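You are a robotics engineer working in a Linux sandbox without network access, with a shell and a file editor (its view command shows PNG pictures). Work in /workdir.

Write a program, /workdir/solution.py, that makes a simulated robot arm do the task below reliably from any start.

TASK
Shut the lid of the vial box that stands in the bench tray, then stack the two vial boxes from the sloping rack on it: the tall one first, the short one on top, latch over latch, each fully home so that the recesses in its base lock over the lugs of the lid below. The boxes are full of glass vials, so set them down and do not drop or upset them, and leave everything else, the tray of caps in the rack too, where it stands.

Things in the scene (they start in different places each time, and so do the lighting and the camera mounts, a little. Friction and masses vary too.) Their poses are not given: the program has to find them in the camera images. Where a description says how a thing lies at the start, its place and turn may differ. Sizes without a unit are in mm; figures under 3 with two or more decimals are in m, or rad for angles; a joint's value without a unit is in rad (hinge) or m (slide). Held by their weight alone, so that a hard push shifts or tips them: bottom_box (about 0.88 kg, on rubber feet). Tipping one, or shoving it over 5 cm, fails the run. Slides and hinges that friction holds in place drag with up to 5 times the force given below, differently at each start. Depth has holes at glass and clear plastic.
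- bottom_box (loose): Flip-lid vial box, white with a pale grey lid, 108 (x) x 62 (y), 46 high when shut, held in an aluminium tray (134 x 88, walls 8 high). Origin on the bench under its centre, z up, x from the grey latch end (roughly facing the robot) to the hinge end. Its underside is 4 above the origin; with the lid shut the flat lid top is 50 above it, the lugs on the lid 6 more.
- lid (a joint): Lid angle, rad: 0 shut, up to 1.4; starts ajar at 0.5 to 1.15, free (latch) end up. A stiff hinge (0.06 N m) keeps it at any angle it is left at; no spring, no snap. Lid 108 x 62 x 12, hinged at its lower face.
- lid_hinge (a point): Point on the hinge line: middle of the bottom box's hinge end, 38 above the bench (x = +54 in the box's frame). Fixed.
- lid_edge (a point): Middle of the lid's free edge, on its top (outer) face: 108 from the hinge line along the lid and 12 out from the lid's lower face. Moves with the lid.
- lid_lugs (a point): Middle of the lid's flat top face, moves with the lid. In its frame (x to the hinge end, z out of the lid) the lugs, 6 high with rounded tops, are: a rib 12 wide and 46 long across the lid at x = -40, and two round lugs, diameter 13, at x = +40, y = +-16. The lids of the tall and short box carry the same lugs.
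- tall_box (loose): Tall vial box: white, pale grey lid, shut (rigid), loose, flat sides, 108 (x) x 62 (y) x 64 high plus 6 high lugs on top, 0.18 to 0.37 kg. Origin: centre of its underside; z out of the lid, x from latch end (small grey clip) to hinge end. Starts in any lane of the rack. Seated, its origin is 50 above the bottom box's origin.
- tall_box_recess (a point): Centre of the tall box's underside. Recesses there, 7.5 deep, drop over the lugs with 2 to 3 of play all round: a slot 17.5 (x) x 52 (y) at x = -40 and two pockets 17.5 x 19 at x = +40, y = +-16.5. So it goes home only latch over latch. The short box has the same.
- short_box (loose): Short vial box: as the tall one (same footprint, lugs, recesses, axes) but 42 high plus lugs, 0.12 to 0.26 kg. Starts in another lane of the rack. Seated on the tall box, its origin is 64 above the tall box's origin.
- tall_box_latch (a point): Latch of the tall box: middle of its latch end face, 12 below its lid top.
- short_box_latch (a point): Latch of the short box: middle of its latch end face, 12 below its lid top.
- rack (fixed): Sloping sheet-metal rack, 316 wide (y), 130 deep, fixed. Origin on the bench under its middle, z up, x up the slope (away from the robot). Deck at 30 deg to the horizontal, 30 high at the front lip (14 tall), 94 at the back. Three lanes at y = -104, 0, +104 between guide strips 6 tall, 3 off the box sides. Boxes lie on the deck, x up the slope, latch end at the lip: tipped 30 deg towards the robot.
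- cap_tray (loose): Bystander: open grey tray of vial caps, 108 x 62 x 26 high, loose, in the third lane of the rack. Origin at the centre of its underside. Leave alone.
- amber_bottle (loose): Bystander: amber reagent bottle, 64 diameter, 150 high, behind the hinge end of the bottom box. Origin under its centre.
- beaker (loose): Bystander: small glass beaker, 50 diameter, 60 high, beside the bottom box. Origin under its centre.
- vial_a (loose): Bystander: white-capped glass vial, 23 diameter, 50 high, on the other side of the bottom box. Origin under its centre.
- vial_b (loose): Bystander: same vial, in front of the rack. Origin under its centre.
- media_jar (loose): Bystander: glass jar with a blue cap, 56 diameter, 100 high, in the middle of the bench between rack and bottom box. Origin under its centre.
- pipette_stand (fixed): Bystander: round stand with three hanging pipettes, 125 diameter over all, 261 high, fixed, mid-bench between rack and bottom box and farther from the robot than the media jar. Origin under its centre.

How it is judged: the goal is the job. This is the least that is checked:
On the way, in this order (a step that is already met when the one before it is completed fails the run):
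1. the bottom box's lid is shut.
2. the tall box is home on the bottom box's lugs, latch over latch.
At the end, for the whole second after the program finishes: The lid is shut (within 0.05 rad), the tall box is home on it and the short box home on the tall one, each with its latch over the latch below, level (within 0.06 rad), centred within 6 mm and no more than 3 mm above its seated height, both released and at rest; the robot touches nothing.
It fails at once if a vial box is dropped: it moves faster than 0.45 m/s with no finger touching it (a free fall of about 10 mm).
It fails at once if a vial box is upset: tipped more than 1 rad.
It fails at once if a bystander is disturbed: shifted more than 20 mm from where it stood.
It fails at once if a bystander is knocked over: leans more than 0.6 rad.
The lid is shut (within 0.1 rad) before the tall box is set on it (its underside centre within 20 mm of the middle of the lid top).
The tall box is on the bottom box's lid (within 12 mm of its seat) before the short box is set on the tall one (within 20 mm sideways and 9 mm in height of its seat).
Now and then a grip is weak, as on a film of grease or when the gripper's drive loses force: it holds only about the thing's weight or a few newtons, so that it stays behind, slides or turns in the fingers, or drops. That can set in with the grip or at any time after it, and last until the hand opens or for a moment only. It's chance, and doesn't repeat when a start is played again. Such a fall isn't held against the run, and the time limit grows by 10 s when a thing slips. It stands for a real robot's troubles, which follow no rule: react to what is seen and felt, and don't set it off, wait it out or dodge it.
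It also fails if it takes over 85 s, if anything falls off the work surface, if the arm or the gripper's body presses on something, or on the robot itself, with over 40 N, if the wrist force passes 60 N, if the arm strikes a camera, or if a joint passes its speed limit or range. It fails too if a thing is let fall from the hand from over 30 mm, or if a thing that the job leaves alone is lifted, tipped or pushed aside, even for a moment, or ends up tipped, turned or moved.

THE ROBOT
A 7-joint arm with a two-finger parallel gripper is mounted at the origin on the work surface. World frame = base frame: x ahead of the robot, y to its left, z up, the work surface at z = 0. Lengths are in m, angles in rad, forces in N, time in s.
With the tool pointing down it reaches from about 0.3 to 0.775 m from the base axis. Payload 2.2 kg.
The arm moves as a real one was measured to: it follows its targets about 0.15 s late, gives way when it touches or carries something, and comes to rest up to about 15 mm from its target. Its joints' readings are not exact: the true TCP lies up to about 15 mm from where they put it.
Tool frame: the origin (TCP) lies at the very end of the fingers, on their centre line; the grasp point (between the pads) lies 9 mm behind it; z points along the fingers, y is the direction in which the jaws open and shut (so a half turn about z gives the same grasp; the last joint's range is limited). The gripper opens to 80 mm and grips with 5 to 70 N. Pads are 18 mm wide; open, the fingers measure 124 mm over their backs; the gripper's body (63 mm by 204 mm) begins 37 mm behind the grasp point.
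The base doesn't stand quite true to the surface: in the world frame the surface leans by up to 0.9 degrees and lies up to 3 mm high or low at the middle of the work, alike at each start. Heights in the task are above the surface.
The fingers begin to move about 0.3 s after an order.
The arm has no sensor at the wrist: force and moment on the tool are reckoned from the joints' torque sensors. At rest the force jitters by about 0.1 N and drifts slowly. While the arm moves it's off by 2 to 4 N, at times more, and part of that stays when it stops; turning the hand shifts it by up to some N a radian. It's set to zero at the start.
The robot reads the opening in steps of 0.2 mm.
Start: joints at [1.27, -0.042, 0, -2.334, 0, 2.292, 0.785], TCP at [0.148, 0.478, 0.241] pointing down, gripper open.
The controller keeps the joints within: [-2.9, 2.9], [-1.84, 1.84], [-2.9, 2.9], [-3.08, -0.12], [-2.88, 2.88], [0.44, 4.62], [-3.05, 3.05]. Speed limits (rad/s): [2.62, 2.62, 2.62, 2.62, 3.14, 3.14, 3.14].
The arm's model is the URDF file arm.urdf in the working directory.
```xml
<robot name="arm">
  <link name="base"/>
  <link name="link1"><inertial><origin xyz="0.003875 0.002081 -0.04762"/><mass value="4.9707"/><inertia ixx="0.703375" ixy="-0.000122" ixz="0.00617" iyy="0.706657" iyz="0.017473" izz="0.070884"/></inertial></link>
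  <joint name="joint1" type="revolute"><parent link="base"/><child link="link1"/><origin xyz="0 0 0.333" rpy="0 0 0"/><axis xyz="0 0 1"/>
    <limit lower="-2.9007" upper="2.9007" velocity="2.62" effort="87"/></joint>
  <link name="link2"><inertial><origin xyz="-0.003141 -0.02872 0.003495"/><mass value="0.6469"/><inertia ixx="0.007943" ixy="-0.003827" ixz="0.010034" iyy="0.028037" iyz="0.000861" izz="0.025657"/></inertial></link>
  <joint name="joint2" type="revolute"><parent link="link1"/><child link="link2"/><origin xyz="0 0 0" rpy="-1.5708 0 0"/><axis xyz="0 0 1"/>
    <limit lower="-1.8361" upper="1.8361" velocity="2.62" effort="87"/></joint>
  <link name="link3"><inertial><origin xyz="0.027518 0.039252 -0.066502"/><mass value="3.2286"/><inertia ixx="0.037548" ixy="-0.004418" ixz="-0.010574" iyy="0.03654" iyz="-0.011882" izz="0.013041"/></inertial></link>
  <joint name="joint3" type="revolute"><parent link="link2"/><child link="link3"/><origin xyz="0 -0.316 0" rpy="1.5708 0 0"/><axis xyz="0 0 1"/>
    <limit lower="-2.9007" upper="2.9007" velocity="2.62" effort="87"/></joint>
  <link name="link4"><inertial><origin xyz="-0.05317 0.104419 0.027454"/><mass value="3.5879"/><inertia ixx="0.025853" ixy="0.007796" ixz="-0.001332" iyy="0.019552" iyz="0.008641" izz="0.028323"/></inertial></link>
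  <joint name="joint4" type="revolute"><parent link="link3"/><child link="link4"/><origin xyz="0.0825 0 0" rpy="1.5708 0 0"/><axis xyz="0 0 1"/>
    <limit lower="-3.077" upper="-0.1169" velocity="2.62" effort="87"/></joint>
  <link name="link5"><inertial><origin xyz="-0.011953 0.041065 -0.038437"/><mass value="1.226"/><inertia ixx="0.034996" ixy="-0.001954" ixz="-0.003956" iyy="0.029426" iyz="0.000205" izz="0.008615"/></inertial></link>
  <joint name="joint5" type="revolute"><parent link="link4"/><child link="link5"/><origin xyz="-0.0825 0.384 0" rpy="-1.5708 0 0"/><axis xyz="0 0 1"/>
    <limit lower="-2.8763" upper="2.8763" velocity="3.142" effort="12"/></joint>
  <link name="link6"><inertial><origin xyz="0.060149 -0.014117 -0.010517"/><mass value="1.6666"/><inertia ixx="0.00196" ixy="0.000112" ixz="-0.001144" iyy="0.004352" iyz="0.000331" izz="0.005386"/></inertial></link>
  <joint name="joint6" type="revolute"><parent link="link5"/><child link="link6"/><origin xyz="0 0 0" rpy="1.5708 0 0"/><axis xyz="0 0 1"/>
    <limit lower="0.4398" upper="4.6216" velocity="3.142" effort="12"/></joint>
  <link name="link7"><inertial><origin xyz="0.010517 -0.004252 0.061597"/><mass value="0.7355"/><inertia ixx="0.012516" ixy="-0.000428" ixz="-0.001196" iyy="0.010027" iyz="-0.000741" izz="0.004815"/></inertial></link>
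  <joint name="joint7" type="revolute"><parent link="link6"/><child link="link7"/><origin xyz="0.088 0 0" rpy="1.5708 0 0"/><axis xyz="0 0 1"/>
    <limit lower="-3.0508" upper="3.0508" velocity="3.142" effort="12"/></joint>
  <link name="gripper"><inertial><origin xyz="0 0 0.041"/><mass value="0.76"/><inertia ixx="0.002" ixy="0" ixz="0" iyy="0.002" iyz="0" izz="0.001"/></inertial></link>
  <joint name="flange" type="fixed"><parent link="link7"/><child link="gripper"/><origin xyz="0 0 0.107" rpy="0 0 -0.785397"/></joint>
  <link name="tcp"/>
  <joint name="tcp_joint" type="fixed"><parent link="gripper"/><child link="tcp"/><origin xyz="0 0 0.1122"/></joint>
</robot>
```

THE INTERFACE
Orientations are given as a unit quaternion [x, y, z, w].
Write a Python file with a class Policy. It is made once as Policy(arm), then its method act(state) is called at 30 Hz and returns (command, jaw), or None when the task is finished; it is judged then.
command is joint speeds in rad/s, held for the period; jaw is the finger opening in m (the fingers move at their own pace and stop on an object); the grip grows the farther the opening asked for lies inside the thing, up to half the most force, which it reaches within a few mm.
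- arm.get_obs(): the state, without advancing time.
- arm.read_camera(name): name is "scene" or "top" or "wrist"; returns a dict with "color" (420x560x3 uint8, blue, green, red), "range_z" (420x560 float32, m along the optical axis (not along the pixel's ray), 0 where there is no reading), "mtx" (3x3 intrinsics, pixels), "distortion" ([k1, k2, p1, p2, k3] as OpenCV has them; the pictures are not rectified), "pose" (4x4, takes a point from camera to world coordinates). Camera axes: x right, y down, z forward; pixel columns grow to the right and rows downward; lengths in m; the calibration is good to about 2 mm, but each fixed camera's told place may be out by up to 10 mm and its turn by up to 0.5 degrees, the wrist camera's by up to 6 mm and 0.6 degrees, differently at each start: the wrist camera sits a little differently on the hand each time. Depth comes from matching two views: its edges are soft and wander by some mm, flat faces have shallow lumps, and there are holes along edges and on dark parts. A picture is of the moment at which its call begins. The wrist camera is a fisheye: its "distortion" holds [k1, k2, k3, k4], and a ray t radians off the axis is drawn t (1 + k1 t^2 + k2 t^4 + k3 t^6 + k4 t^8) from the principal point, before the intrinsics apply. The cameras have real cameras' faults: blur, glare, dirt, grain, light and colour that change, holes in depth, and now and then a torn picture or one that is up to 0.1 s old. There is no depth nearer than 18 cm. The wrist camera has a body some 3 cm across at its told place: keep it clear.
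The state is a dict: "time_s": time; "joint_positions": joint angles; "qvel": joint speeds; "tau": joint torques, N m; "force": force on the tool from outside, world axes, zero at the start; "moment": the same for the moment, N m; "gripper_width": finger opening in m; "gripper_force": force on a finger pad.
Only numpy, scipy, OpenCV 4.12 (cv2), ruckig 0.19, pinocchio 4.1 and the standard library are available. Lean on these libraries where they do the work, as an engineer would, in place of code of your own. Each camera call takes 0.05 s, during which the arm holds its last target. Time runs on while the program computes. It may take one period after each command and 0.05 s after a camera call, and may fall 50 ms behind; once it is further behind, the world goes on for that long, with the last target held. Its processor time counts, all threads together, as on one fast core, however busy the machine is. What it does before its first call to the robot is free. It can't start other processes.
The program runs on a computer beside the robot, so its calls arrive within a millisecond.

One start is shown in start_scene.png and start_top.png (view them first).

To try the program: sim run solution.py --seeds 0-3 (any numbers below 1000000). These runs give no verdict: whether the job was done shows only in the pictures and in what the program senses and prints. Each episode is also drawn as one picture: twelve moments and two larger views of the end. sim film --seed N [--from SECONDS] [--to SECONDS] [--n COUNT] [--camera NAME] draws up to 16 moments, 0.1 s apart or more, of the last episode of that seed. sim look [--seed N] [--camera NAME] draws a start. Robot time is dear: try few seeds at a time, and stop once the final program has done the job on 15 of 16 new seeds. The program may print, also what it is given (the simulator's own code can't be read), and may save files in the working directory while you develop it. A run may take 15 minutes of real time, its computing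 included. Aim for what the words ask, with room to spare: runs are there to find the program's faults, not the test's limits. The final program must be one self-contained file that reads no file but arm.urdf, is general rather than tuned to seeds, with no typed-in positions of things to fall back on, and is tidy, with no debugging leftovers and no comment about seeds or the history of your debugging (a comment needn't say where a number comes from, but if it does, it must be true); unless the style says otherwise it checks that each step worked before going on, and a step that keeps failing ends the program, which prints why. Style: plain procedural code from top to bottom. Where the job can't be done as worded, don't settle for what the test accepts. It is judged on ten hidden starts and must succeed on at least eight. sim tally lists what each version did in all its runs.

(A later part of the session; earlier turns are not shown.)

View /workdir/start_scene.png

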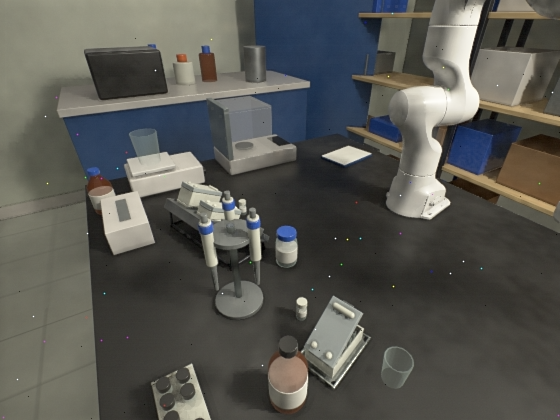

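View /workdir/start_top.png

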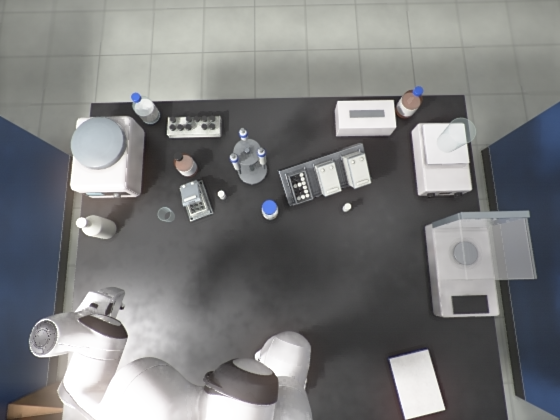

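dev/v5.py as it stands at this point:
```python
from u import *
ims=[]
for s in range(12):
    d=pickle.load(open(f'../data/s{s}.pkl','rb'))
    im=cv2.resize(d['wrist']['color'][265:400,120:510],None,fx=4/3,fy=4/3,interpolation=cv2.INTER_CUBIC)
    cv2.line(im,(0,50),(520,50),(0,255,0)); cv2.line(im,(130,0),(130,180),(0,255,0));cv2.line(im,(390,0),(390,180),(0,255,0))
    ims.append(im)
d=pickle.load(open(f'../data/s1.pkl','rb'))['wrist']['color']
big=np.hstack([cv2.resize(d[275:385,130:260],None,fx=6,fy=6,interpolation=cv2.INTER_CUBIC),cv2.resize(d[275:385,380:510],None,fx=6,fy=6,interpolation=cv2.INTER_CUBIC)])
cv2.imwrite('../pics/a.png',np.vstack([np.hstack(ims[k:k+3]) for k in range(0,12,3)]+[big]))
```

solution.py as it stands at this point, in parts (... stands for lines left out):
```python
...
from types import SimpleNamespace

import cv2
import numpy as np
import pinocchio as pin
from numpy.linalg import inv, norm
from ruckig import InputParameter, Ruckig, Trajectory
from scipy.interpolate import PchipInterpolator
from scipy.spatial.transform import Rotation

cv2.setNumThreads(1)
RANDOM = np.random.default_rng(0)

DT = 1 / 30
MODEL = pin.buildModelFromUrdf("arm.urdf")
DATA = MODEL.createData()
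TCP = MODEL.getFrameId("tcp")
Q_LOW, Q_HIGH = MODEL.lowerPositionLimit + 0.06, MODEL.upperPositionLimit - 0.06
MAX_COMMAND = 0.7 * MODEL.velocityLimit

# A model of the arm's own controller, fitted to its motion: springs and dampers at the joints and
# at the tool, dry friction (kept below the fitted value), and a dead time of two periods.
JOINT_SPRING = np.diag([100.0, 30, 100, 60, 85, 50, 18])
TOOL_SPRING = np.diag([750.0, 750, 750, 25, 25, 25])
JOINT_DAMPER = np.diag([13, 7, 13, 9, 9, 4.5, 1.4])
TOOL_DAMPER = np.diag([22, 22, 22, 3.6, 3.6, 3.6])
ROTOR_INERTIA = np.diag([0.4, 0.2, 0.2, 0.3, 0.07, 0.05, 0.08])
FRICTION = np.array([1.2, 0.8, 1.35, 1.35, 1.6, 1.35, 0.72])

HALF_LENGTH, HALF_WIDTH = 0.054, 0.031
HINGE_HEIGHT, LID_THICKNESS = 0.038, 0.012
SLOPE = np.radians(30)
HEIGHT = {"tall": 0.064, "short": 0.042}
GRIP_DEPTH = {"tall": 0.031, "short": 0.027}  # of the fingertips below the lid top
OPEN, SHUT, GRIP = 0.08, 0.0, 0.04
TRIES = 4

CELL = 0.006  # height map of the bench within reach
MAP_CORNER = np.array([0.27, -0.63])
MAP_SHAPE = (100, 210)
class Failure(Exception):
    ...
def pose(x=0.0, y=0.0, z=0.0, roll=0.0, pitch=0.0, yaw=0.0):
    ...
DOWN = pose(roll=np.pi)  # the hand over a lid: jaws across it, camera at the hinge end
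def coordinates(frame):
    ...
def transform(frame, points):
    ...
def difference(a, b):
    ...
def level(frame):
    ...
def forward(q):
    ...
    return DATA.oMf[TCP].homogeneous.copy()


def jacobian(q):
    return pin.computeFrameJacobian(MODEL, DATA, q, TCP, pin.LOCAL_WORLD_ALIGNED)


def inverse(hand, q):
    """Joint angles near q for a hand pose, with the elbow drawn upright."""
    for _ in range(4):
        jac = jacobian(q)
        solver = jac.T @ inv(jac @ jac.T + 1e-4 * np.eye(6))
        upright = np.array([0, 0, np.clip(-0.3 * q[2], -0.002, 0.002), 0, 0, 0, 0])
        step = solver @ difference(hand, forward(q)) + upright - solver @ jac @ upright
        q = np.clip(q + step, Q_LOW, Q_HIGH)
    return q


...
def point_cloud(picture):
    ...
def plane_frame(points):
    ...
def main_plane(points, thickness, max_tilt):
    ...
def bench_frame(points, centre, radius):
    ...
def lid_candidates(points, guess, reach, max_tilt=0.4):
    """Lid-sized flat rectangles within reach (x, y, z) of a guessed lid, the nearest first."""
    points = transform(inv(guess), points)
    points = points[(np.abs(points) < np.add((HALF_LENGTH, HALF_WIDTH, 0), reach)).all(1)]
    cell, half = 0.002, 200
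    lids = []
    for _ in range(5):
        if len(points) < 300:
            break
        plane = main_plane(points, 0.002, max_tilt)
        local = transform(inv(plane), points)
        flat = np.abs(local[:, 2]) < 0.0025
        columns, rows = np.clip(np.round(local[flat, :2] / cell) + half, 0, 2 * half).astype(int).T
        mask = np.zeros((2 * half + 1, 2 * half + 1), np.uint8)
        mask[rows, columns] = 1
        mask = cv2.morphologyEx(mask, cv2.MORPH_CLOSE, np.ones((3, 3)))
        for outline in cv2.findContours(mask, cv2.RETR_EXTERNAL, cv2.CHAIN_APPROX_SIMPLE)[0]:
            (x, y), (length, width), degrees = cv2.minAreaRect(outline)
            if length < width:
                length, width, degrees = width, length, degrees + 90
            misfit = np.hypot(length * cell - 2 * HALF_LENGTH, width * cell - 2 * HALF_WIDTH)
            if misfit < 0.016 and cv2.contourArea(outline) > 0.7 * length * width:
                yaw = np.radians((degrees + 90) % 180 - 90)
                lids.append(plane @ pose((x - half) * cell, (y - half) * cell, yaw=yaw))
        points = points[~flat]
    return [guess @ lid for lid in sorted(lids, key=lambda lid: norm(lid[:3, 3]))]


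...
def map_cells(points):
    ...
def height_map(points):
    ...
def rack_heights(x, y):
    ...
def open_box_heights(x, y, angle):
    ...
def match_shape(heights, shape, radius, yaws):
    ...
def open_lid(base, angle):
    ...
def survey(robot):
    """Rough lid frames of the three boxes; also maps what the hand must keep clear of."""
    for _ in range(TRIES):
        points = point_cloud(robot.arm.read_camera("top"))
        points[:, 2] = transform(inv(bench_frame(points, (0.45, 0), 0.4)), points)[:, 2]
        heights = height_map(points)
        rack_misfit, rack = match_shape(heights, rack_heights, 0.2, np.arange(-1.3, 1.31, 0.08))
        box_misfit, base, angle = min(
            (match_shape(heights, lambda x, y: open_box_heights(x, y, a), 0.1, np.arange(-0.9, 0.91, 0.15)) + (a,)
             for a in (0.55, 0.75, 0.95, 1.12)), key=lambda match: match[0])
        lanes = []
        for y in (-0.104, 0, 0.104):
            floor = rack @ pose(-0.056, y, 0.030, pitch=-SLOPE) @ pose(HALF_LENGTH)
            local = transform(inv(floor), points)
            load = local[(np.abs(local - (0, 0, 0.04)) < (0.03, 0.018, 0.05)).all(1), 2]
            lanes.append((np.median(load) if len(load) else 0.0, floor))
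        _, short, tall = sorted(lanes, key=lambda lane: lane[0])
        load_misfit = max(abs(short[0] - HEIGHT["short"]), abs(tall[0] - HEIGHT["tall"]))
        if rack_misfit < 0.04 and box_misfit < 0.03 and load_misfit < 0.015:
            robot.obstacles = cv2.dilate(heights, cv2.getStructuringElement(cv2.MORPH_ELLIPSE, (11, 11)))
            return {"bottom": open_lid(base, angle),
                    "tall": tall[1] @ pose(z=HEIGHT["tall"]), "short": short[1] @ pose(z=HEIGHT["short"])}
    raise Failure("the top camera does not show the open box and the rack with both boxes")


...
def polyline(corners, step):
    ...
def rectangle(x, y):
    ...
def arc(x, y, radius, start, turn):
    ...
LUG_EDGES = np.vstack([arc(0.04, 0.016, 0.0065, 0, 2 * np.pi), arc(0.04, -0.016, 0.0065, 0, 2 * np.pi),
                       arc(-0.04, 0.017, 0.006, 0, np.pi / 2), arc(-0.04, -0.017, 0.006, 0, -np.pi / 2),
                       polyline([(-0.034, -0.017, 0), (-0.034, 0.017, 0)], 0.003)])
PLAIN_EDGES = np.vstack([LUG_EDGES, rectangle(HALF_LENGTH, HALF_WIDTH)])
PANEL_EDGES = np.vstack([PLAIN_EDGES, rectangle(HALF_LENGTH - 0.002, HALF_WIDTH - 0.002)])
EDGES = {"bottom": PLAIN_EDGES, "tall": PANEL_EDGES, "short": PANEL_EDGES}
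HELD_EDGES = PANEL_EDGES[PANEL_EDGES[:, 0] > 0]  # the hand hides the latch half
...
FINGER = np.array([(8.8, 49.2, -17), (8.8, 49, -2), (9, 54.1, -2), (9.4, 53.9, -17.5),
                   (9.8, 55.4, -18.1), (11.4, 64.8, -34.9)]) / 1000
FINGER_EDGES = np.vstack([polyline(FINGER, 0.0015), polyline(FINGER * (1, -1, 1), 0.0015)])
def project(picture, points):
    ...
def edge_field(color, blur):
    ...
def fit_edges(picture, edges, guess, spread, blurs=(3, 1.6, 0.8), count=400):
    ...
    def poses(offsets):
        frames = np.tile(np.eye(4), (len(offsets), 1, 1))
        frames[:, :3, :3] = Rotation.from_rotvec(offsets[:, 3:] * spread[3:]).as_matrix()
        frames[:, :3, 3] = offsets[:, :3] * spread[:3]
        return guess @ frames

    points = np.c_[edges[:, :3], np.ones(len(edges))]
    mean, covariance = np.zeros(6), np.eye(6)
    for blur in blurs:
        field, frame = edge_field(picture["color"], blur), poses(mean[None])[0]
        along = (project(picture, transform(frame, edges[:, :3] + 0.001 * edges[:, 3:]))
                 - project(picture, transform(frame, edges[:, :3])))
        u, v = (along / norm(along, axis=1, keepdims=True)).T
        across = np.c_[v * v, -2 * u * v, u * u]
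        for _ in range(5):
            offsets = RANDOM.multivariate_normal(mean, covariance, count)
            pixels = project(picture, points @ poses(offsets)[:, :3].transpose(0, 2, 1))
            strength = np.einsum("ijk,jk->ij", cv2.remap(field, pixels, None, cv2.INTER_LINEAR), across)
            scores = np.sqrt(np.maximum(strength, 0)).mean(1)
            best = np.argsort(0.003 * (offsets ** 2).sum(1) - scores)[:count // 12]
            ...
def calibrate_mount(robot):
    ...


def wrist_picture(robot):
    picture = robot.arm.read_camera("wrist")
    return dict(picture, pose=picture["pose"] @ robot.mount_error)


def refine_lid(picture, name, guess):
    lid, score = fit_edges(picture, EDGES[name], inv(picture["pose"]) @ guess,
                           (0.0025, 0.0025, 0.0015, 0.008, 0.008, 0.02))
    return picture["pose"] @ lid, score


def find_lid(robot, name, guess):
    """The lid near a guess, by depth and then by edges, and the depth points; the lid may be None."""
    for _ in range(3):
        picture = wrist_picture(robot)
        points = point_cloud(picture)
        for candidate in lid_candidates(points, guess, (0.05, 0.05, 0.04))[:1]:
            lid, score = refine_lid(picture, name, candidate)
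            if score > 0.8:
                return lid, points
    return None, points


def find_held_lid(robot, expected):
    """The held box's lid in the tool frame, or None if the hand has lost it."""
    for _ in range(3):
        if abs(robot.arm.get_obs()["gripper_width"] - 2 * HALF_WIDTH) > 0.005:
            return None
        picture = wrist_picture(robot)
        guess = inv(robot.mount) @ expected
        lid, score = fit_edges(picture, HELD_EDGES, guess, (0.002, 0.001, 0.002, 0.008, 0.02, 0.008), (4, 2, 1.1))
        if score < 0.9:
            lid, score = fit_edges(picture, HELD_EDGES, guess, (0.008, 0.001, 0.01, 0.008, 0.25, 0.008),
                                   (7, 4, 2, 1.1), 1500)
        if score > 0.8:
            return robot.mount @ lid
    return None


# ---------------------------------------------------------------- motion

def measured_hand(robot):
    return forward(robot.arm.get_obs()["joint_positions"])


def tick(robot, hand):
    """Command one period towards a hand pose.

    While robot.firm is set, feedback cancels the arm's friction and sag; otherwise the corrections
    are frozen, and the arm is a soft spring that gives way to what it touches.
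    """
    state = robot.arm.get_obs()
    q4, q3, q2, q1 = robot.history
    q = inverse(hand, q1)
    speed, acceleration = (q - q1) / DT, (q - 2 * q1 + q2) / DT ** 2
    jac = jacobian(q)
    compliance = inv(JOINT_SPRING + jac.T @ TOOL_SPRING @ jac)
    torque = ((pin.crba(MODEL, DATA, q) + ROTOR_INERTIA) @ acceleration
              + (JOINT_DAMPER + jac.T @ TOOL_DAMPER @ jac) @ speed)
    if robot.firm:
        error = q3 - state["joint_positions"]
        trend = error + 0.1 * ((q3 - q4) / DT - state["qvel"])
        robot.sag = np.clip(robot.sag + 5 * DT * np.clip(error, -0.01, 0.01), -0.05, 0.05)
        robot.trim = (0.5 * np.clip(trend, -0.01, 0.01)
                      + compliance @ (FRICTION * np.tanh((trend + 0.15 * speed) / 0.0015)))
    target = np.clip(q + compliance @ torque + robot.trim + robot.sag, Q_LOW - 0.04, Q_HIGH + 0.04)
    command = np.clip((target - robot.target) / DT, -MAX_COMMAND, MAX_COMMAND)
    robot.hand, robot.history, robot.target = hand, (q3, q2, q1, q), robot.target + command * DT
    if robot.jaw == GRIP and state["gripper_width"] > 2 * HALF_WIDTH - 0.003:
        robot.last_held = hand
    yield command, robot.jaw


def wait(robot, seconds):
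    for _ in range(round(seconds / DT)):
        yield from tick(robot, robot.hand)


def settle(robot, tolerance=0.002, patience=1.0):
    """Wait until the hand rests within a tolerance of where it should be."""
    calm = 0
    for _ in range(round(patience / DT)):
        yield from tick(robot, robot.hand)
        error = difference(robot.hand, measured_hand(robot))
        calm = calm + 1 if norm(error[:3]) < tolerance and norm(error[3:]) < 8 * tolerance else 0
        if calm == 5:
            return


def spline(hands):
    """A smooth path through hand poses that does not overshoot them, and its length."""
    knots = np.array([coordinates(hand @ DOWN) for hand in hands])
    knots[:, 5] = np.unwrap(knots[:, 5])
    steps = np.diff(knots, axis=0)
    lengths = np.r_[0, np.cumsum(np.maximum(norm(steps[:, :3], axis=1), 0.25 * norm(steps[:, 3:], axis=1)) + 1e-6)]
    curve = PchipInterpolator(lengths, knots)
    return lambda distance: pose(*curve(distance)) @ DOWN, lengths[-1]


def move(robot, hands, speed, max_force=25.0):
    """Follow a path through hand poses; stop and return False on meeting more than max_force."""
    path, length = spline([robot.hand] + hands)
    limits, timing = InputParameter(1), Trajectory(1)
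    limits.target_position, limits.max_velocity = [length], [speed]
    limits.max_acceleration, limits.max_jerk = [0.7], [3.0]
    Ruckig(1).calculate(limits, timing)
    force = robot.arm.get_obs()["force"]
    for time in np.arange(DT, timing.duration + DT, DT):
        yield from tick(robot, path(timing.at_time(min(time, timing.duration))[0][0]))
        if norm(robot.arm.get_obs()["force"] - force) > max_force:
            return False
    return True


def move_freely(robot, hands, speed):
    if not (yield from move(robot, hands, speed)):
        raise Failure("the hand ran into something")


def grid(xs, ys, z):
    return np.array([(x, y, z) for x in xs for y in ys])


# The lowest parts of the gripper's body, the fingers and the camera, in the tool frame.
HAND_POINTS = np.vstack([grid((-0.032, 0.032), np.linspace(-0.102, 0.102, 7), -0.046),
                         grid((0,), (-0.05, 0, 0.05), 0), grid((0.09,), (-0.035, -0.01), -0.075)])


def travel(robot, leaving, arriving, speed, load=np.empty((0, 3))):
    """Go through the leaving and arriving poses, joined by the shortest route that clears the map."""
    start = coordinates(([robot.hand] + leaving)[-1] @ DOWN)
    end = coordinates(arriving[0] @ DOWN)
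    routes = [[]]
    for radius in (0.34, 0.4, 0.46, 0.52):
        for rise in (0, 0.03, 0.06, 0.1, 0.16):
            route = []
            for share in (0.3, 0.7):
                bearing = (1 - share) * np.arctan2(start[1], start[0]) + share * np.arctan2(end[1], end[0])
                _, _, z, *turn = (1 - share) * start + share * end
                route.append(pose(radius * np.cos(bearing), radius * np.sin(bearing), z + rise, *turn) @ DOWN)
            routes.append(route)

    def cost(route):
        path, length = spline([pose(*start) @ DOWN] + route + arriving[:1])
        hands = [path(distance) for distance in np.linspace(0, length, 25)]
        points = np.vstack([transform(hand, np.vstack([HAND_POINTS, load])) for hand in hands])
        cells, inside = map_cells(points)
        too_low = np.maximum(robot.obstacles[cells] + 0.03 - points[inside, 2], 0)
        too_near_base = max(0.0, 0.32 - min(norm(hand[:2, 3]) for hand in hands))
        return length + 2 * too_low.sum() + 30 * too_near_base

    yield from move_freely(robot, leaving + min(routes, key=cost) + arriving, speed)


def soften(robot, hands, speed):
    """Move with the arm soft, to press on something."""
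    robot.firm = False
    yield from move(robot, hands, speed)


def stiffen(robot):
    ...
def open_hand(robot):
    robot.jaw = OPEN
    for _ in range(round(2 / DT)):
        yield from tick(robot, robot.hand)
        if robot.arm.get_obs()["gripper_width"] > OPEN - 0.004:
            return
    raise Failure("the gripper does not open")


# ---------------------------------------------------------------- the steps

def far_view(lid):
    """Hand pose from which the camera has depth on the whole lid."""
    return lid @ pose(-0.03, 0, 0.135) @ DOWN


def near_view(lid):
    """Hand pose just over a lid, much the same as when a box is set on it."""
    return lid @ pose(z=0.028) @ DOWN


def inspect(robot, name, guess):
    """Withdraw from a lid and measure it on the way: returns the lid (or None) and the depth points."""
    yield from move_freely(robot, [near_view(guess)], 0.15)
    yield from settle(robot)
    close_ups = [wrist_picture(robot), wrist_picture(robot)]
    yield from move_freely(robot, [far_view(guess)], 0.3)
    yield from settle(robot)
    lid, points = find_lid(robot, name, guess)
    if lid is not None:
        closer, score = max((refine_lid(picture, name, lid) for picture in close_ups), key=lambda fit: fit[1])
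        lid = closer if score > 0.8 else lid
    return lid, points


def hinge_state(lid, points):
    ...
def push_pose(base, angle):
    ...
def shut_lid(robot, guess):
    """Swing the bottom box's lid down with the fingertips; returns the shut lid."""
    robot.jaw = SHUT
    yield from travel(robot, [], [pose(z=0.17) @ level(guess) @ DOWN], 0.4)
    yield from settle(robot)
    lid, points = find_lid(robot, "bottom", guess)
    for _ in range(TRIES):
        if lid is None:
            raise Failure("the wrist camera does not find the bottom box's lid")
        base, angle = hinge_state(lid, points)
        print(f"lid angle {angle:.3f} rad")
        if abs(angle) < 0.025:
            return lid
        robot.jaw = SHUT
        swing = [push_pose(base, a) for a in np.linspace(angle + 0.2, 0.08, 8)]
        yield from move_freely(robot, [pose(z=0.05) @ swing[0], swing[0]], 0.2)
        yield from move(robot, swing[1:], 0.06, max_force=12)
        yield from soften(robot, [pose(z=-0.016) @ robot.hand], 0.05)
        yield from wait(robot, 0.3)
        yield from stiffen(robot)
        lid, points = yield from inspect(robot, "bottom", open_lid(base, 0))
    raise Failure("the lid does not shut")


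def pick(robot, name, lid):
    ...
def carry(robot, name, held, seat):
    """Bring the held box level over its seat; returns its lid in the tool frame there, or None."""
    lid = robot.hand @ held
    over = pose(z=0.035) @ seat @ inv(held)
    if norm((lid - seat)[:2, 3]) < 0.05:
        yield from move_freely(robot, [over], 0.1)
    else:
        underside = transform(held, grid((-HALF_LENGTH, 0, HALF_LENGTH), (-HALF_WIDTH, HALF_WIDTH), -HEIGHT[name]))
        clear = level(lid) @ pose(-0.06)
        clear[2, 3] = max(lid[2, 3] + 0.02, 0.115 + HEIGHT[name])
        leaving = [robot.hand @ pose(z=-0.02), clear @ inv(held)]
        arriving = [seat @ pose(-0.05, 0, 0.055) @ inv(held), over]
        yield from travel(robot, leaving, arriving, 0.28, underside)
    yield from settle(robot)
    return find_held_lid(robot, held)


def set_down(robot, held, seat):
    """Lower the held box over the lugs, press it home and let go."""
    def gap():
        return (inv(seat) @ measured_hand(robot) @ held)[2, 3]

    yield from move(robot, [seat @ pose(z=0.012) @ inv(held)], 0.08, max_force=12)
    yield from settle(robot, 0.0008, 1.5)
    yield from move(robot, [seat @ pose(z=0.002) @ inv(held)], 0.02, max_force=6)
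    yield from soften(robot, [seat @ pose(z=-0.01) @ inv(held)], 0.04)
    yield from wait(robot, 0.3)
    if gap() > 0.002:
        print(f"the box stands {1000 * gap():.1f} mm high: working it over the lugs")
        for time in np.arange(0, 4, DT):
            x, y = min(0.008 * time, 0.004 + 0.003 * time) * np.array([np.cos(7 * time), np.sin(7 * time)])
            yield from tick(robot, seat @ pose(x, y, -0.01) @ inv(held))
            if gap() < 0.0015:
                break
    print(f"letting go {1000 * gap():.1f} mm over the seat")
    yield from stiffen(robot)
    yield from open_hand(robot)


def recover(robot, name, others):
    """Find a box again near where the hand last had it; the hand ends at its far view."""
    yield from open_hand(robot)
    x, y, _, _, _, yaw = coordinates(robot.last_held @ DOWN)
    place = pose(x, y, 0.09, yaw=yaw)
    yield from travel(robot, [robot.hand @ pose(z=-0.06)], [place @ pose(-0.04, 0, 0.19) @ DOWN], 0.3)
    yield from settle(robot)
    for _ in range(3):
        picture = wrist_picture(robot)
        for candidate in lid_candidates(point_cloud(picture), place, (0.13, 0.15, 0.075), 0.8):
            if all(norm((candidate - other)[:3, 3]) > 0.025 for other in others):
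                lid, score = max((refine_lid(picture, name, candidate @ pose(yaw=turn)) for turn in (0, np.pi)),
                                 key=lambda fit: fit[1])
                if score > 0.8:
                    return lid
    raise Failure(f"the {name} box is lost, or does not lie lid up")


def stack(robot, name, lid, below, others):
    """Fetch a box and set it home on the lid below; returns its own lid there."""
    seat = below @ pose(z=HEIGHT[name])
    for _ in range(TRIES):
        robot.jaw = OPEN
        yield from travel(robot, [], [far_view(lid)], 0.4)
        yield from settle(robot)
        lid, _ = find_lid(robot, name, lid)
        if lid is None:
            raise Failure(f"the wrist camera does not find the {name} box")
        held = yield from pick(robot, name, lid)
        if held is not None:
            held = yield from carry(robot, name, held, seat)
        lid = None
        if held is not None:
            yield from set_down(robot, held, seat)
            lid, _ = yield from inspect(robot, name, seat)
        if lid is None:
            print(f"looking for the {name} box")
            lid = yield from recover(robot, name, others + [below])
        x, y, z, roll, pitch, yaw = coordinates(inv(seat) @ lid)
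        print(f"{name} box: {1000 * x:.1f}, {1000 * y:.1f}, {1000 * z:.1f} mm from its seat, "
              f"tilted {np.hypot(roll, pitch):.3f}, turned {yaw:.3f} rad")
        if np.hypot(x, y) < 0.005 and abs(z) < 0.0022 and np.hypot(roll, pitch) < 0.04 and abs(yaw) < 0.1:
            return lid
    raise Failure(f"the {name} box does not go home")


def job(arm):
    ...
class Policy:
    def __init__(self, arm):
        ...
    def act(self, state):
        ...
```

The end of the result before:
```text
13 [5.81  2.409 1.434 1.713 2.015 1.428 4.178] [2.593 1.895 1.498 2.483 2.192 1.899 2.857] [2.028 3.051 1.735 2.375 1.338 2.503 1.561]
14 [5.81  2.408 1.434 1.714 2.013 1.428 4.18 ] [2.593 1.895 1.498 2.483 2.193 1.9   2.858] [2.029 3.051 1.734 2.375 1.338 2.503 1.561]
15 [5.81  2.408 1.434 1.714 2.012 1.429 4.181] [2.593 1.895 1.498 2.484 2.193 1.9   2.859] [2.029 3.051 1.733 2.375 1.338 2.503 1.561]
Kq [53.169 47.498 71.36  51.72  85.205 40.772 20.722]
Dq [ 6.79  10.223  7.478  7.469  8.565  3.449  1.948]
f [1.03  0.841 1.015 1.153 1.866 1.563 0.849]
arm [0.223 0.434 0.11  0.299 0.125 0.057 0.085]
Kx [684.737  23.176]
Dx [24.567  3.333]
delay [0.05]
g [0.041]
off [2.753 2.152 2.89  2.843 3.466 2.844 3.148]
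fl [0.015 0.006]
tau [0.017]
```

```bash
cd /workdir; python3 - <<'E'
s=open('solution.py').read()
def between(a,b,new):
    global s
    i=s.index(a); j=s.index(b,i); s=s[:i]+new+s[j:]
def rep(a,b):
    global s
    assert a in s,a
    s=s.replace(a,b)
rep("from scipy.interpolate import PchipInterpolator\n","from scipy.interpolate import CubicSpline, PchipInterpolator\nfrom scipy.ndimage import gaussian_filter1d, maximum_filter1d\n")
rep("MAX_COMMAND = 0.7 * MODEL.velocityLimit","MAX_COMMAND = 0.7 * MODEL.velocityLimit\nJOINT_SPEED, JOINT_ACCELERATION = 1.2, 3.5  # of planned paths")
between("JOINT_SPRING =","\nHALF_LENGTH, HALF_W",'''JOINT_SPRING = np.diag([65.0, 45, 78, 54, 85, 44, 20])
TOOL_SPRING = np.diag([700.0, 700, 700, 24, 24, 24])
JOINT_DAMPER = np.diag([8, 9.5, 8.5, 7.7, 8.6, 3.7, 1.8])
TOOL_DAMPER = np.diag([24, 24, 24, 3.4, 3.4, 3.4])
ROTOR_INERTIA = np.diag([0.3, 0.3, 0.15, 0.3, 0.1, 0.05, 0.08])
FRICTION = np.array([0.9, 1.0, 0.9, 1.05, 1.5, 1.25, 0.68])
''')
between("def inverse(","\n\n# ------",'''def inverse(hand):
    """Joint angles for a hand pose.

    The spare freedom keeps joint 5 near zero and leans the elbow instead, because the wrist is all
    but singular when the hand is tipped to the rack's slope.
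    """
    bearing = np.arctan2(hand[1, 3], hand[0, 3])
    twist = np.pi / 4 + bearing - coordinates(hand @ DOWN)[5]
    q = rest = np.array([bearing, 0.4, 0, -2.4, 0, 2.9, np.clip(twist, -2.5, 2.5)])
    posture = np.diag(np.array([0, 0, 1, 0, 10, 0, 0]) + 0.001)
    for _ in range(80):
        jac = jacobian(q)
        step = np.linalg.solve(1e5 * jac.T @ jac + posture + 0.5 * np.eye(7),
                               1e5 * jac.T @ difference(hand, forward(q)) - posture @ (q - rest))
        q = np.clip(q + step / max(1, 4 * np.abs(step).max()), Q_LOW, Q_HIGH)
        if np.abs(step).max() < 1e-4:
            break
    if norm(difference(hand, forward(q))) > 0.02:
        raise Failure("a pose is out of the arm's reach")
    return q


def draw_towards(q, hand):
    """Joint angles near q that meet a hand pose's place, and its turn as far as that comes easily."""
    weights, start = np.array([100, 100, 100, 4, 4, 4]), q
    for _ in range(3):
        jac = weights[:, None] * jacobian(q)
        q = q + np.linalg.solve(jac.T @ jac + np.eye(7), jac.T @ (weights * difference(hand, forward(q))) + start - q)
    return np.clip(q, Q_LOW, Q_HIGH)
''')
rep('''            robot.obstacles = cv2.dilate(heights, cv2.getStructuringElement(cv2.MORPH_ELLIPSE, (11, 11)))
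''','''            robot.obstacles = points[map_cells(points)[1] & (points[:, 2] > 0.02)]
''')
rep('''def tick(robot, hand):
    """Command one period towards a hand pose.
''','''def tick(robot, q):
    """Command one period towards the joint angles q.
''')
rep("    q = inverse(hand, q1)\n","")
rep("robot.hand, robot.history, robot.target = hand,","robot.hand, robot.history, robot.target = forward(q),")
rep("robot.last_held = hand","robot.last_held = robot.hand")
rep("tick(robot, robot.hand)","tick(robot, robot.history[-1])")
between("def spline(","def move_freely",'''def spline(hands):
    """A smooth curve through hand poses that does not overshoot them, and their distances along it."""
    knots = np.array([coordinates(hand @ DOWN) for hand in hands])
    knots[:, 5] = np.unwrap(knots[:, 5])
    steps = np.diff(knots, axis=0)
    distances = np.r_[0, np.cumsum(np.maximum(norm(steps[:, :3], axis=1), 0.2 * norm(steps[:, 3:], axis=1)) + 1e-6)]
    curve = PchipInterpolator(distances, knots)
    return lambda distance: pose(*curve(distance)) @ DOWN, distances


def plan(q, hands, speed):
    """Joint angles for each period of a move from q through hand poses, within the joints' limits."""
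    curve, distances = spline([forward(q)] + hands)
    joint_curve = PchipInterpolator(distances, [q] + [inverse(hand) for hand in hands])
    samples, step = np.linspace(0, distances[-1], 20 + 4 * len(hands), retstep=True)
    path = np.array([draw_towards(joint_curve(distance), curve(distance)) for distance in samples])
    slope = np.diff(path, axis=0)
    pace = np.maximum.reduce([np.full(len(slope), step / speed), np.abs(slope).max(1) / JOINT_SPEED,
                              np.sqrt(np.abs(np.gradient(slope, axis=0)).max(1) / JOINT_ACCELERATION)])
    times = np.r_[0, np.cumsum(gaussian_filter1d(maximum_filter1d(pace, 3), 2))]
    timed_path = CubicSpline(times, path)
    limits, ramp = InputParameter(1), Trajectory(1)
    limits.target_position, limits.max_velocity = [times[-1]], [1.0]
    acceleration = min(0.7 * times[-1] / distances[-1], JOINT_ACCELERATION / np.abs(timed_path(times, 1)).max())
    limits.max_acceleration, limits.max_jerk = [acceleration], [5 * acceleration]
    Ruckig(1).calculate(limits, ramp)
    return timed_path([ramp.at_time(min(time, ramp.duration))[0][0] for time in np.arange(DT, ramp.duration + DT, DT)])


def move(robot, hands, speed, max_force=25.0, until=lambda: False):
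    """Follow a path through hand poses; stop and return False on meeting more than max_force."""
    force = robot.arm.get_obs()["force"]
    for q in plan(robot.history[-1], hands, speed):
        yield from tick(robot, q)
        if norm(robot.arm.get_obs()["force"] - force) > max_force:
            return False
        if until():
            break
    return True


''')
between("def travel(","def soften",'''def forget_obstacle(robot, lid, height):
    """Take a box that is about to be moved off the map."""
    local = transform(inv(lid), robot.obstacles) + (0, 0, height / 2)
    robot.obstacles = robot.obstacles[(np.abs(local) > np.add((HALF_LENGTH, HALF_WIDTH, height / 2), 0.025)).any(1)]


def travel(robot, leaving, arriving, speed, load=np.empty((0, 3))):
    """Go through the leaving and arriving poses, joined by the shortest route that clears the map."""
    heights = cv2.dilate(height_map(robot.obstacles), cv2.getStructuringElement(cv2.MORPH_ELLIPSE, (11, 11)))
    first = ([robot.hand] + leaving)[-1]
    start, end = coordinates(first @ DOWN), coordinates(arriving[0] @ DOWN)
    routes = [[]]
    for radius in (0.34, 0.4, 0.46):
        for rise in (0, 0.04, 0.1):
            route = []
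            for share in (0.3, 0.7):
                bearing = (1 - share) * np.arctan2(start[1], start[0]) + share * np.arctan2(end[1], end[0])
                _, _, z, *turn = (1 - share) * start + share * end
                route.append(pose(radius * np.cos(bearing), radius * np.sin(bearing), z + rise, *turn) @ DOWN)
            routes.append(route)

    def cost(route):
        curve, distances = spline([first] + route + arriving[:1])
        hands = [curve(distance) for distance in np.linspace(0, distances[-1], 25)]
        points = np.vstack([transform(hand, np.vstack([HAND_POINTS, load])) for hand in hands])
        cells, inside = map_cells(points)
        too_low = np.max(heights[cells] + 0.025 - points[inside, 2], initial=0)
        too_near_base = max(0.0, 0.32 - min(norm(hand[:2, 3]) for hand in hands))
        return distances[-1] + 30 * (too_low + too_near_base)

    yield from move_freely(robot, leaving + min(routes, key=cost) + arriving, speed)


''')
between("def far_view(","def inspect(",'''def far_view(lid):
    """Hand pose from which the camera has depth on the whole lid; tipped half as much as the lid."""
    x, y, z, _, pitch, yaw = coordinates(lid)
    return pose(x, y, z, pitch=pitch / 2, yaw=yaw) @ pose(0.04 * pitch - 0.03, 0, 0.14) @ DOWN


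def near_view(lid):
    """Hand pose just over a lid, much the same as when a box is set on it."""
    return lid @ pose(z=0.025) @ DOWN


''')
rep('''    yield from move_freely(robot, [near_view(guess)], 0.15)
    yield from settle(robot)
''','''    robot.jaw = OPEN
    yield from move_freely(robot, [near_view(guess)], 0.15)
    yield from open_hand(robot)
    yield from settle(robot)
''')
between("def refine_lid(","def find_held_lid",'''def refine_lid(picture, name, guess):
    """A lid's pose from its edges in a close-up, and the fit's score."""
    lid, score = fit_edges(picture, EDGES[name], inv(picture["pose"]) @ guess,
                           (0.002, 0.002, 0.001, 0.008, 0.008, 0.015))
    return picture["pose"] @ lid, score


def confirm_lid(picture, name, candidate):
    """The same for a far view, where depth has fixed the lid's plane."""
    lid, score = fit_edges(picture, EDGES[name], inv(picture["pose"]) @ candidate,
                           (0.0012, 0.0012, 0.0002, 0.003, 0.003, 0.02), (1.4, 0.8))
    return picture["pose"] @ lid, score


def find_lid(robot, name, guess):
    """The lid near a guess, from a far view, and the depth points; the lid may be None."""
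    for _ in range(3):
        picture = wrist_picture(robot)
        points = point_cloud(picture)
        for candidate in lid_candidates(points, guess, (0.05, 0.05, 0.04))[:1]:
            lid, score = confirm_lid(picture, name, candidate)
            if score > 0.8:
                return lid, points
    return None, points


''')
rep("max((refine_lid(picture, name, candidate @","max((confirm_lid(picture, name, candidate @")
rep("0.003 * (offsets ** 2)","0.006 * (offsets ** 2)")
between("        clear = level(lid)","        yield from travel(robot, leaving",'''        clear, approach = level(lid) @ pose(-0.06), seat @ pose(-0.06)
        clear[2, 3] = CARRY_HEIGHT + HEIGHT[name]
        approach[2, 3] = max(clear[2, 3], seat[2, 3] + 0.04)
        leaving = [robot.hand @ pose(z=-0.02), clear @ inv(held)]
        arriving = [approach @ inv(held), over]
''')
rep("TRIES = 4","CARRY_HEIGHT = 0.135  # of a carried box's underside\nTRIES = 4")
between("    yield from move(robot, [seat @ pose(z=0.012)","    print(f\"letting go",'''    yield from move(robot, [seat @ pose(z=0.013) @ inv(held)], 0.08, max_force=12)
    yield from settle(robot, 0.001)
    yield from move(robot, [seat @ pose(z=0.001) @ inv(held)], 0.014, max_force=6)
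    yield from soften(robot, [seat @ pose(z=-0.009) @ inv(held)], 0.04)
    yield from wait(robot, 0.3)
    if gap() > 0.002:
        print(f"the box stands {1000 * gap():.1f} mm high: working it over the lugs")
        spiral = [seat @ pose(radius * np.cos(i * np.pi / 4), radius * np.sin(i * np.pi / 4), -0.009) @ inv(held)
                  for i, radius in enumerate(np.linspace(0.005, 0.012, 24))]
        yield from move(robot, spiral, 0.045, until=lambda: gap() < 0.0015)
''')
rep('''    seat = below @ pose(z=HEIGHT[name])
''','''    seat = below @ pose(z=HEIGHT[name])
    forget_obstacle(robot, lid, HEIGHT[name])
''')
rep('''    robot.jaw = SHUT
    yield from travel(robot, [], [pose(z=0.17)''','''    robot.jaw = SHUT
    forget_obstacle(robot, guess, LID_THICKNESS)
    yield from travel(robot, [], [pose(z=0.17)''')
open('solution.py','w').write(s)
E
cat > dev/t4.py <<'E'
# kinematic dry run of the job's moves on surveyed layouts
import sys,pickle,time; sys.path.insert(0,'/workdir')
import solution as S
from solution import *
np.set_printoptions(precision=2,suppress=True,linewidth=200)
for s in eval(sys.argv[1]):
    d=pickle.load(open(f'data/s{s}.pkl','rb')); q=d['st']['joint_positions']; out=[]
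    r=SimpleNamespace(hand=forward(q),history=(q,)*4,target=q,sag=np.zeros(7),trim=np.zeros(7),firm=True,jaw=OPEN,last_held=None)
    r.arm=SimpleNamespace(read_camera=lambda n:d[n],get_obs=lambda:dict(joint_positions=r.history[-3],qvel=(r.history[-3]-r.history[-4])/DT,force=np.zeros(3),gripper_width=.08))
    L=survey(r); allp=r.obstacles.copy()
    def go(tag,g,load=None):
        Q=[r.history[-1]]; C=[]; t=time.time()
        for c,_ in g: Q.append(r.history[-1]); C.append(c)
        Q=np.array(Q); H=[forward(x) for x in Q]
        P=HAND_POINTS if load is None else np.vstack([HAND_POINTS,load])
        from scipy.spatial import cKDTree
        dist=cKDTree(r.obstacles).query(np.vstack([transform(h,P) for h in H[::2]]))[0].min()
        roll=max(abs(h[2,1]) for h in H)
        out.append('%s %.1fs v%.1f a%.0f c%.1f roll%.2f z%.2f r%.2f d%.0f'%(tag,len(Q)*DT,np.abs(np.diff(Q,axis=0)).max()/DT,np.abs(np.diff(Q,2,axis=0)).max()/DT**2,np.abs(C).max(),roll,max(h[2,3] for h in H),min(norm(h[:2,3]) for h in H),dist*1000))
    forget_obstacle(r,L['bottom'],.012)
    go('start',travel(r,[],[pose(z=.17)@level(L['bottom'])@DOWN],.4))
    a=coordinates(L['bottom'])[4]; below=L['bottom']@pose(.054,0,-.012,pitch=-a)@pose(-.054,0,.012)
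    list(move(r,[far_view(below)],.3)); print(s,*out); 
    for n in ('tall','short'):
        out=[]; lid=L[n]; forget_obstacle(r,lid,HEIGHT[n]); seat=below@pose(z=HEIGHT[n])
        go('far',travel(r,[],[far_view(lid)],.4)); go('near',move(r,[near_view(lid)],.25))
        grip=lid@pose(z=-GRIP_DEPTH[n])@DOWN; held=inv(grip)@lid
        go('grip',move(r,[lid@pose(z=.012)@DOWN,grip],.08)); list(move(r,[grip@pose(z=-.024)],.08))
        S.find_held_lid=lambda *a:held
        go('carry',carry(r,n,held,seat),transform(held,grid((-.054,0,.054),(-.031,0,.031),-HEIGHT[n])))
        list(move(r,[far_view(seat)],.3)); below=seat; print('   ',' | '.join(out))
E
OMP_NUM_THREADS=1 python3 dev/t4.py "range(12)"
```

```text
0 start 2.8s v1.0 a2 c1.0 roll0.02 z0.26 r0.35 d119
    far 2.5s v1.2 a3 c1.4 roll0.01 z0.23 r0.47 d40 | near 1.1s v0.7 a2 c0.8 roll0.00 z0.23 r0.64 d53 | grip 1.1s v0.2 a1 c0.3 roll0.00 z0.13 r0.67 d19 | carry 4.6s v1.3 a6 c1.4 roll0.00 z0.17 r0.45 d10
    far 2.4s v1.2 a3 c1.4 roll0.01 z0.25 r0.46 d71 | near 1.1s v1.0 a4 c1.3 roll0.00 z0.22 r0.55 d81 | grip 1.0s v0.3 a2 c0.4 roll0.00 z0.12 r0.59 d45 | carry 4.4s v1.3 a5 c1.5 roll0.00 z0.17 r0.45 d32
1 start 1.6s v1.0 a2 c1.1 roll0.00 z0.26 r0.50 d139
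    far 2.1s v1.2 a2 c1.4 roll0.02 z0.23 r0.38 d93 | near 2.4s v1.2 a6 c1.6 roll0.17 z0.23 r0.40 d48 | grip 1.3s v0.9 a3 c1.0 roll0.00 z0.13 r0.46 d14 | carry 4.8s v1.5 a7 c1.7 roll0.12 z0.17 r0.38 d25
    far 2.4s v1.2 a2 c1.4 roll0.03 z0.25 r0.40 d91 | near 2.3s v1.3 a4 c1.4 roll0.09 z0.22 r0.45 d48 | grip 1.1s v0.5 a3 c0.7 roll0.00 z0.12 r0.52 d10 | carry 4.8s v1.4 a6 c1.5 roll0.04 z0.17 r0.39 d29
2 start 3.0s v1.0 a2 c1.1 roll0.01 z0.26 r0.33 d68
    far 2.4s v1.2 a2 c1.4 roll0.04 z0.23 r0.40 d55 | near 2.9s v1.4 a6 c1.8 roll0.02 z0.23 r0.48 d46 | grip 1.1s v0.4 a3 c0.6 roll0.00 z0.13 r0.51 d22 | carry 5.4s v1.6 a6 c1.8 roll0.01 z0.17 r0.39 d23
    far 2.6s v1.2 a3 c1.3 roll0.01 z0.25 r0.43 d66 | near 1.1s v0.9 a3 c1.0 roll0.00 z0.22 r0.57 d81 | grip 1.0s v0.2 a1 c0.4 roll0.00 z0.12 r0.61 d30 | carry 4.9s v1.4 a4 c1.4 roll0.00 z0.17 r0.38 d30
3 start 2.2s v0.8 a2 c0.8 roll0.01 z0.26 r0.48 d131
    far 1.7s v1.0 a2 c1.2 roll0.01 z0.23 r0.41 d100 | near 1.2s v1.2 a4 c1.3 roll0.04 z0.23 r0.41 d73 | grip 1.1s v0.5 a3 c0.7 roll0.00 z0.13 r0.48 d27 | carry 3.7s v1.3 a5 c1.5 roll0.03 z0.17 r0.41 d28
    far 2.3s v1.2 a2 c1.3 roll0.03 z0.25 r0.44 d120 | near 1.9s v1.2 a4 c1.3 roll0.07 z0.22 r0.49 d51 | grip 1.0s v0.4 a2 c0.6 roll0.00 z0.12 r0.55 d15 | carry 4.4s v1.4 a5 c1.4 roll0.02 z0.17 r0.40 d28
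4 start 2.7s v0.9 a2 c0.9 roll0.00 z0.26 r0.39 d92
    far 1.7s v0.7 a2 c0.8 roll0.01 z0.23 r0.40 d87 | near 2.4s v1.3 a6 c1.5 roll0.16 z0.23 r0.40 d50 | grip 1.3s v0.8 a3 c1.0 roll0.00 z0.13 r0.47 d19 | carry 4.2s v1.4 a7 c1.9 roll0.12 z0.17 r0.40 d26
    far 1.5s v1.0 a2 c1.1 roll0.00 z0.25 r0.39 d112 | near 1.4s v1.1 a4 c1.4 roll0.06 z0.22 r0.39 d56 | grip 1.1s v0.5 a3 c0.7 roll0.00 z0.12 r0.46 d52 | carry 3.1s v1.3 a5 c1.5 roll0.04 z0.17 r0.40 d44
5 start 1.7s v1.2 a2 c1.3 roll0.01 z0.25 r0.50 d144
    far 2.6s v1.2 a2 c1.4 roll0.03 z0.23 r0.38 d110 | near 1.8s v1.2 a4 c1.3 roll0.07 z0.23 r0.47 d69 | grip 1.1s v0.5 a3 c0.7 roll0.00 z0.13 r0.54 d25 | carry 4.9s v1.4 a5 c1.6 roll0.03 z0.17 r0.37 d22
    far 2.1s v1.1 a2 c1.2 roll0.01 z0.25 r0.43 d121 | near 1.2s v1.2 a4 c1.3 roll0.01 z0.22 r0.45 d49 | grip 1.0s v0.3 a2 c0.5 roll0.00 z0.12 r0.52 d13 | carry 4.2s v1.3 a4 c1.6 roll0.01 z0.17 r0.41 d28
6 start 3.0s v1.0 a2 c1.1 roll0.02 z0.25 r0.33 d135
    far 2.2s v1.2 a3 c1.4 roll0.02 z0.23 r0.49 d98 | near 1.3s v1.2 a4 c1.5 roll0.01 z0.23 r0.55 d46 | grip 1.1s v0.3 a2 c0.4 roll0.00 z0.13 r0.60 d18 | carry 4.3s v1.4 a5 c1.5 roll0.01 z0.17 r0.46 d21
    far 2.3s v1.2 a2 c1.3 roll0.01 z0.25 r0.51 d98 | near 1.1s v0.7 a2 c0.9 roll0.00 z0.22 r0.64 d84 | grip 1.0s v0.2 a1 c0.3 roll0.00 z0.12 r0.68 d33 | carry 4.3s v1.3 a6 c1.6 roll0.01 z0.17 r0.47 d36
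7 start 2.0s v0.8 a1 c0.9 roll0.00 z0.25 r0.47 d140
    far 1.4s v0.8 a2 c0.8 roll0.00 z0.23 r0.41 d114 | near 1.2s v1.2 a4 c1.3 roll0.02 z0.23 r0.41 d62 | grip 1.1s v0.3 a2 c0.6 roll0.00 z0.13 r0.48 d33 | carry 3.1s v1.3 a5 c1.8 roll0.01 z0.17 r0.42 d11
    far 1.9s v0.7 a2 c0.8 roll0.02 z0.25 r0.43 d132 | near 1.8s v1.2 a4 c1.3 roll0.09 z0.22 r0.46 d51 | grip 1.1s v0.4 a3 c0.7 roll0.00 z0.12 r0.53 d14 | carry 3.8s v1.3 a5 c1.8 roll0.04 z0.17 r0.42 d30
8 start 3.0s v1.0 a2 c1.0 roll0.01 z0.26 r0.35 d113
    far 1.8s v1.0 a2 c1.1 roll0.01 z0.23 r0.46 d115 | near 1.5s v1.2 a4 c1.3 roll0.06 z0.23 r0.47 d50 | grip 1.1s v0.4 a3 c0.7 roll0.00 z0.13 r0.54 d22 | carry 3.8s v1.3 a6 c1.8 roll0.03 z0.17 r0.45 d27
    far 2.1s v1.1 a2 c1.2 roll0.02 z0.25 r0.47 d136 | near 1.4s v1.2 a4 c1.3 roll0.04 z0.22 r0.52 d45 | grip 1.0s v0.3 a2 c0.5 roll0.00 z0.12 r0.58 d12 | carry 4.0s v1.3 a5 c1.5 roll0.01 z0.17 r0.45 d26
9 start 1.8s v0.8 a1 c0.8 roll0.00 z0.25 r0.50 d142
    far 2.0s v0.7 a1 c0.7 roll0.01 z0.23 r0.48 d97 | near 1.3s v1.2 a4 c1.3 roll0.04 z0.23 r0.52 d52 | grip 1.1s v0.3 a2 c0.4 roll0.00 z0.13 r0.59 d21 | carry 4.0s v1.3 a6 c1.7 roll0.01 z0.17 r0.46 d27
    far 2.2s v1.1 a2 c1.1 roll0.01 z0.25 r0.48 d102 | near 1.1s v1.0 a3 c1.1 roll0.01 z0.22 r0.57 d48 | grip 1.0s v0.2 a1 c0.4 roll0.00 z0.12 r0.64 d11 | carry 4.2s v1.3 a5 c1.6 roll0.01 z0.17 r0.45 d26
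10 start 2.8s v0.9 a2 c1.0 roll0.01 z0.26 r0.41 d86
    far 2.0s v1.2 a3 c1.2 roll0.02 z0.23 r0.44 d95 | near 3.7s v1.8 a9 c1.8 roll0.05 z0.23 r0.44 d52 | grip 1.1s v0.6 a3 c0.7 roll0.00 z0.13 r0.50 d20 | carry 5.1s v1.8 a8 c1.8 roll0.03 z0.17 r0.44 d28
    far 2.2s v1.2 a3 c1.4 roll0.02 z0.25 r0.50 d87 | near 1.4s v1.2 a4 c1.3 roll0.01 z0.22 r0.53 d46 | grip 1.0s v0.3 a2 c0.4 roll0.00 z0.12 r0.58 d13 | carry 4.3s v1.4 a4 c1.6 roll0.01 z0.17 r0.48 d24
11 start 3.0s v1.1 a2 c1.1 roll0.00 z0.25 r0.38 d85
    far 2.5s v1.2 a3 c1.2 roll0.02 z0.23 r0.41 d93 | near 1.4s v1.2 a4 c1.3 roll0.01 z0.23 r0.54 d50 | grip 1.1s v0.3 a2 c0.4 roll0.00 z0.13 r0.56 d17 | carry 5.0s v1.4 a4 c1.7 roll0.01 z0.21 r0.39 d27
    far 2.3s v1.2 a3 c1.4 roll0.04 z0.25 r0.38 d107 | near 3.5s v1.7 a9 c1.8 roll0.06 z0.22 r0.44 d91 | grip 1.0s v0.5 a3 c0.6 roll0.00 z0.12 r0.47 d45 | carry 5.4s v1.6 a4 c1.7 roll0.03 z0.17 r0.36 d31
```

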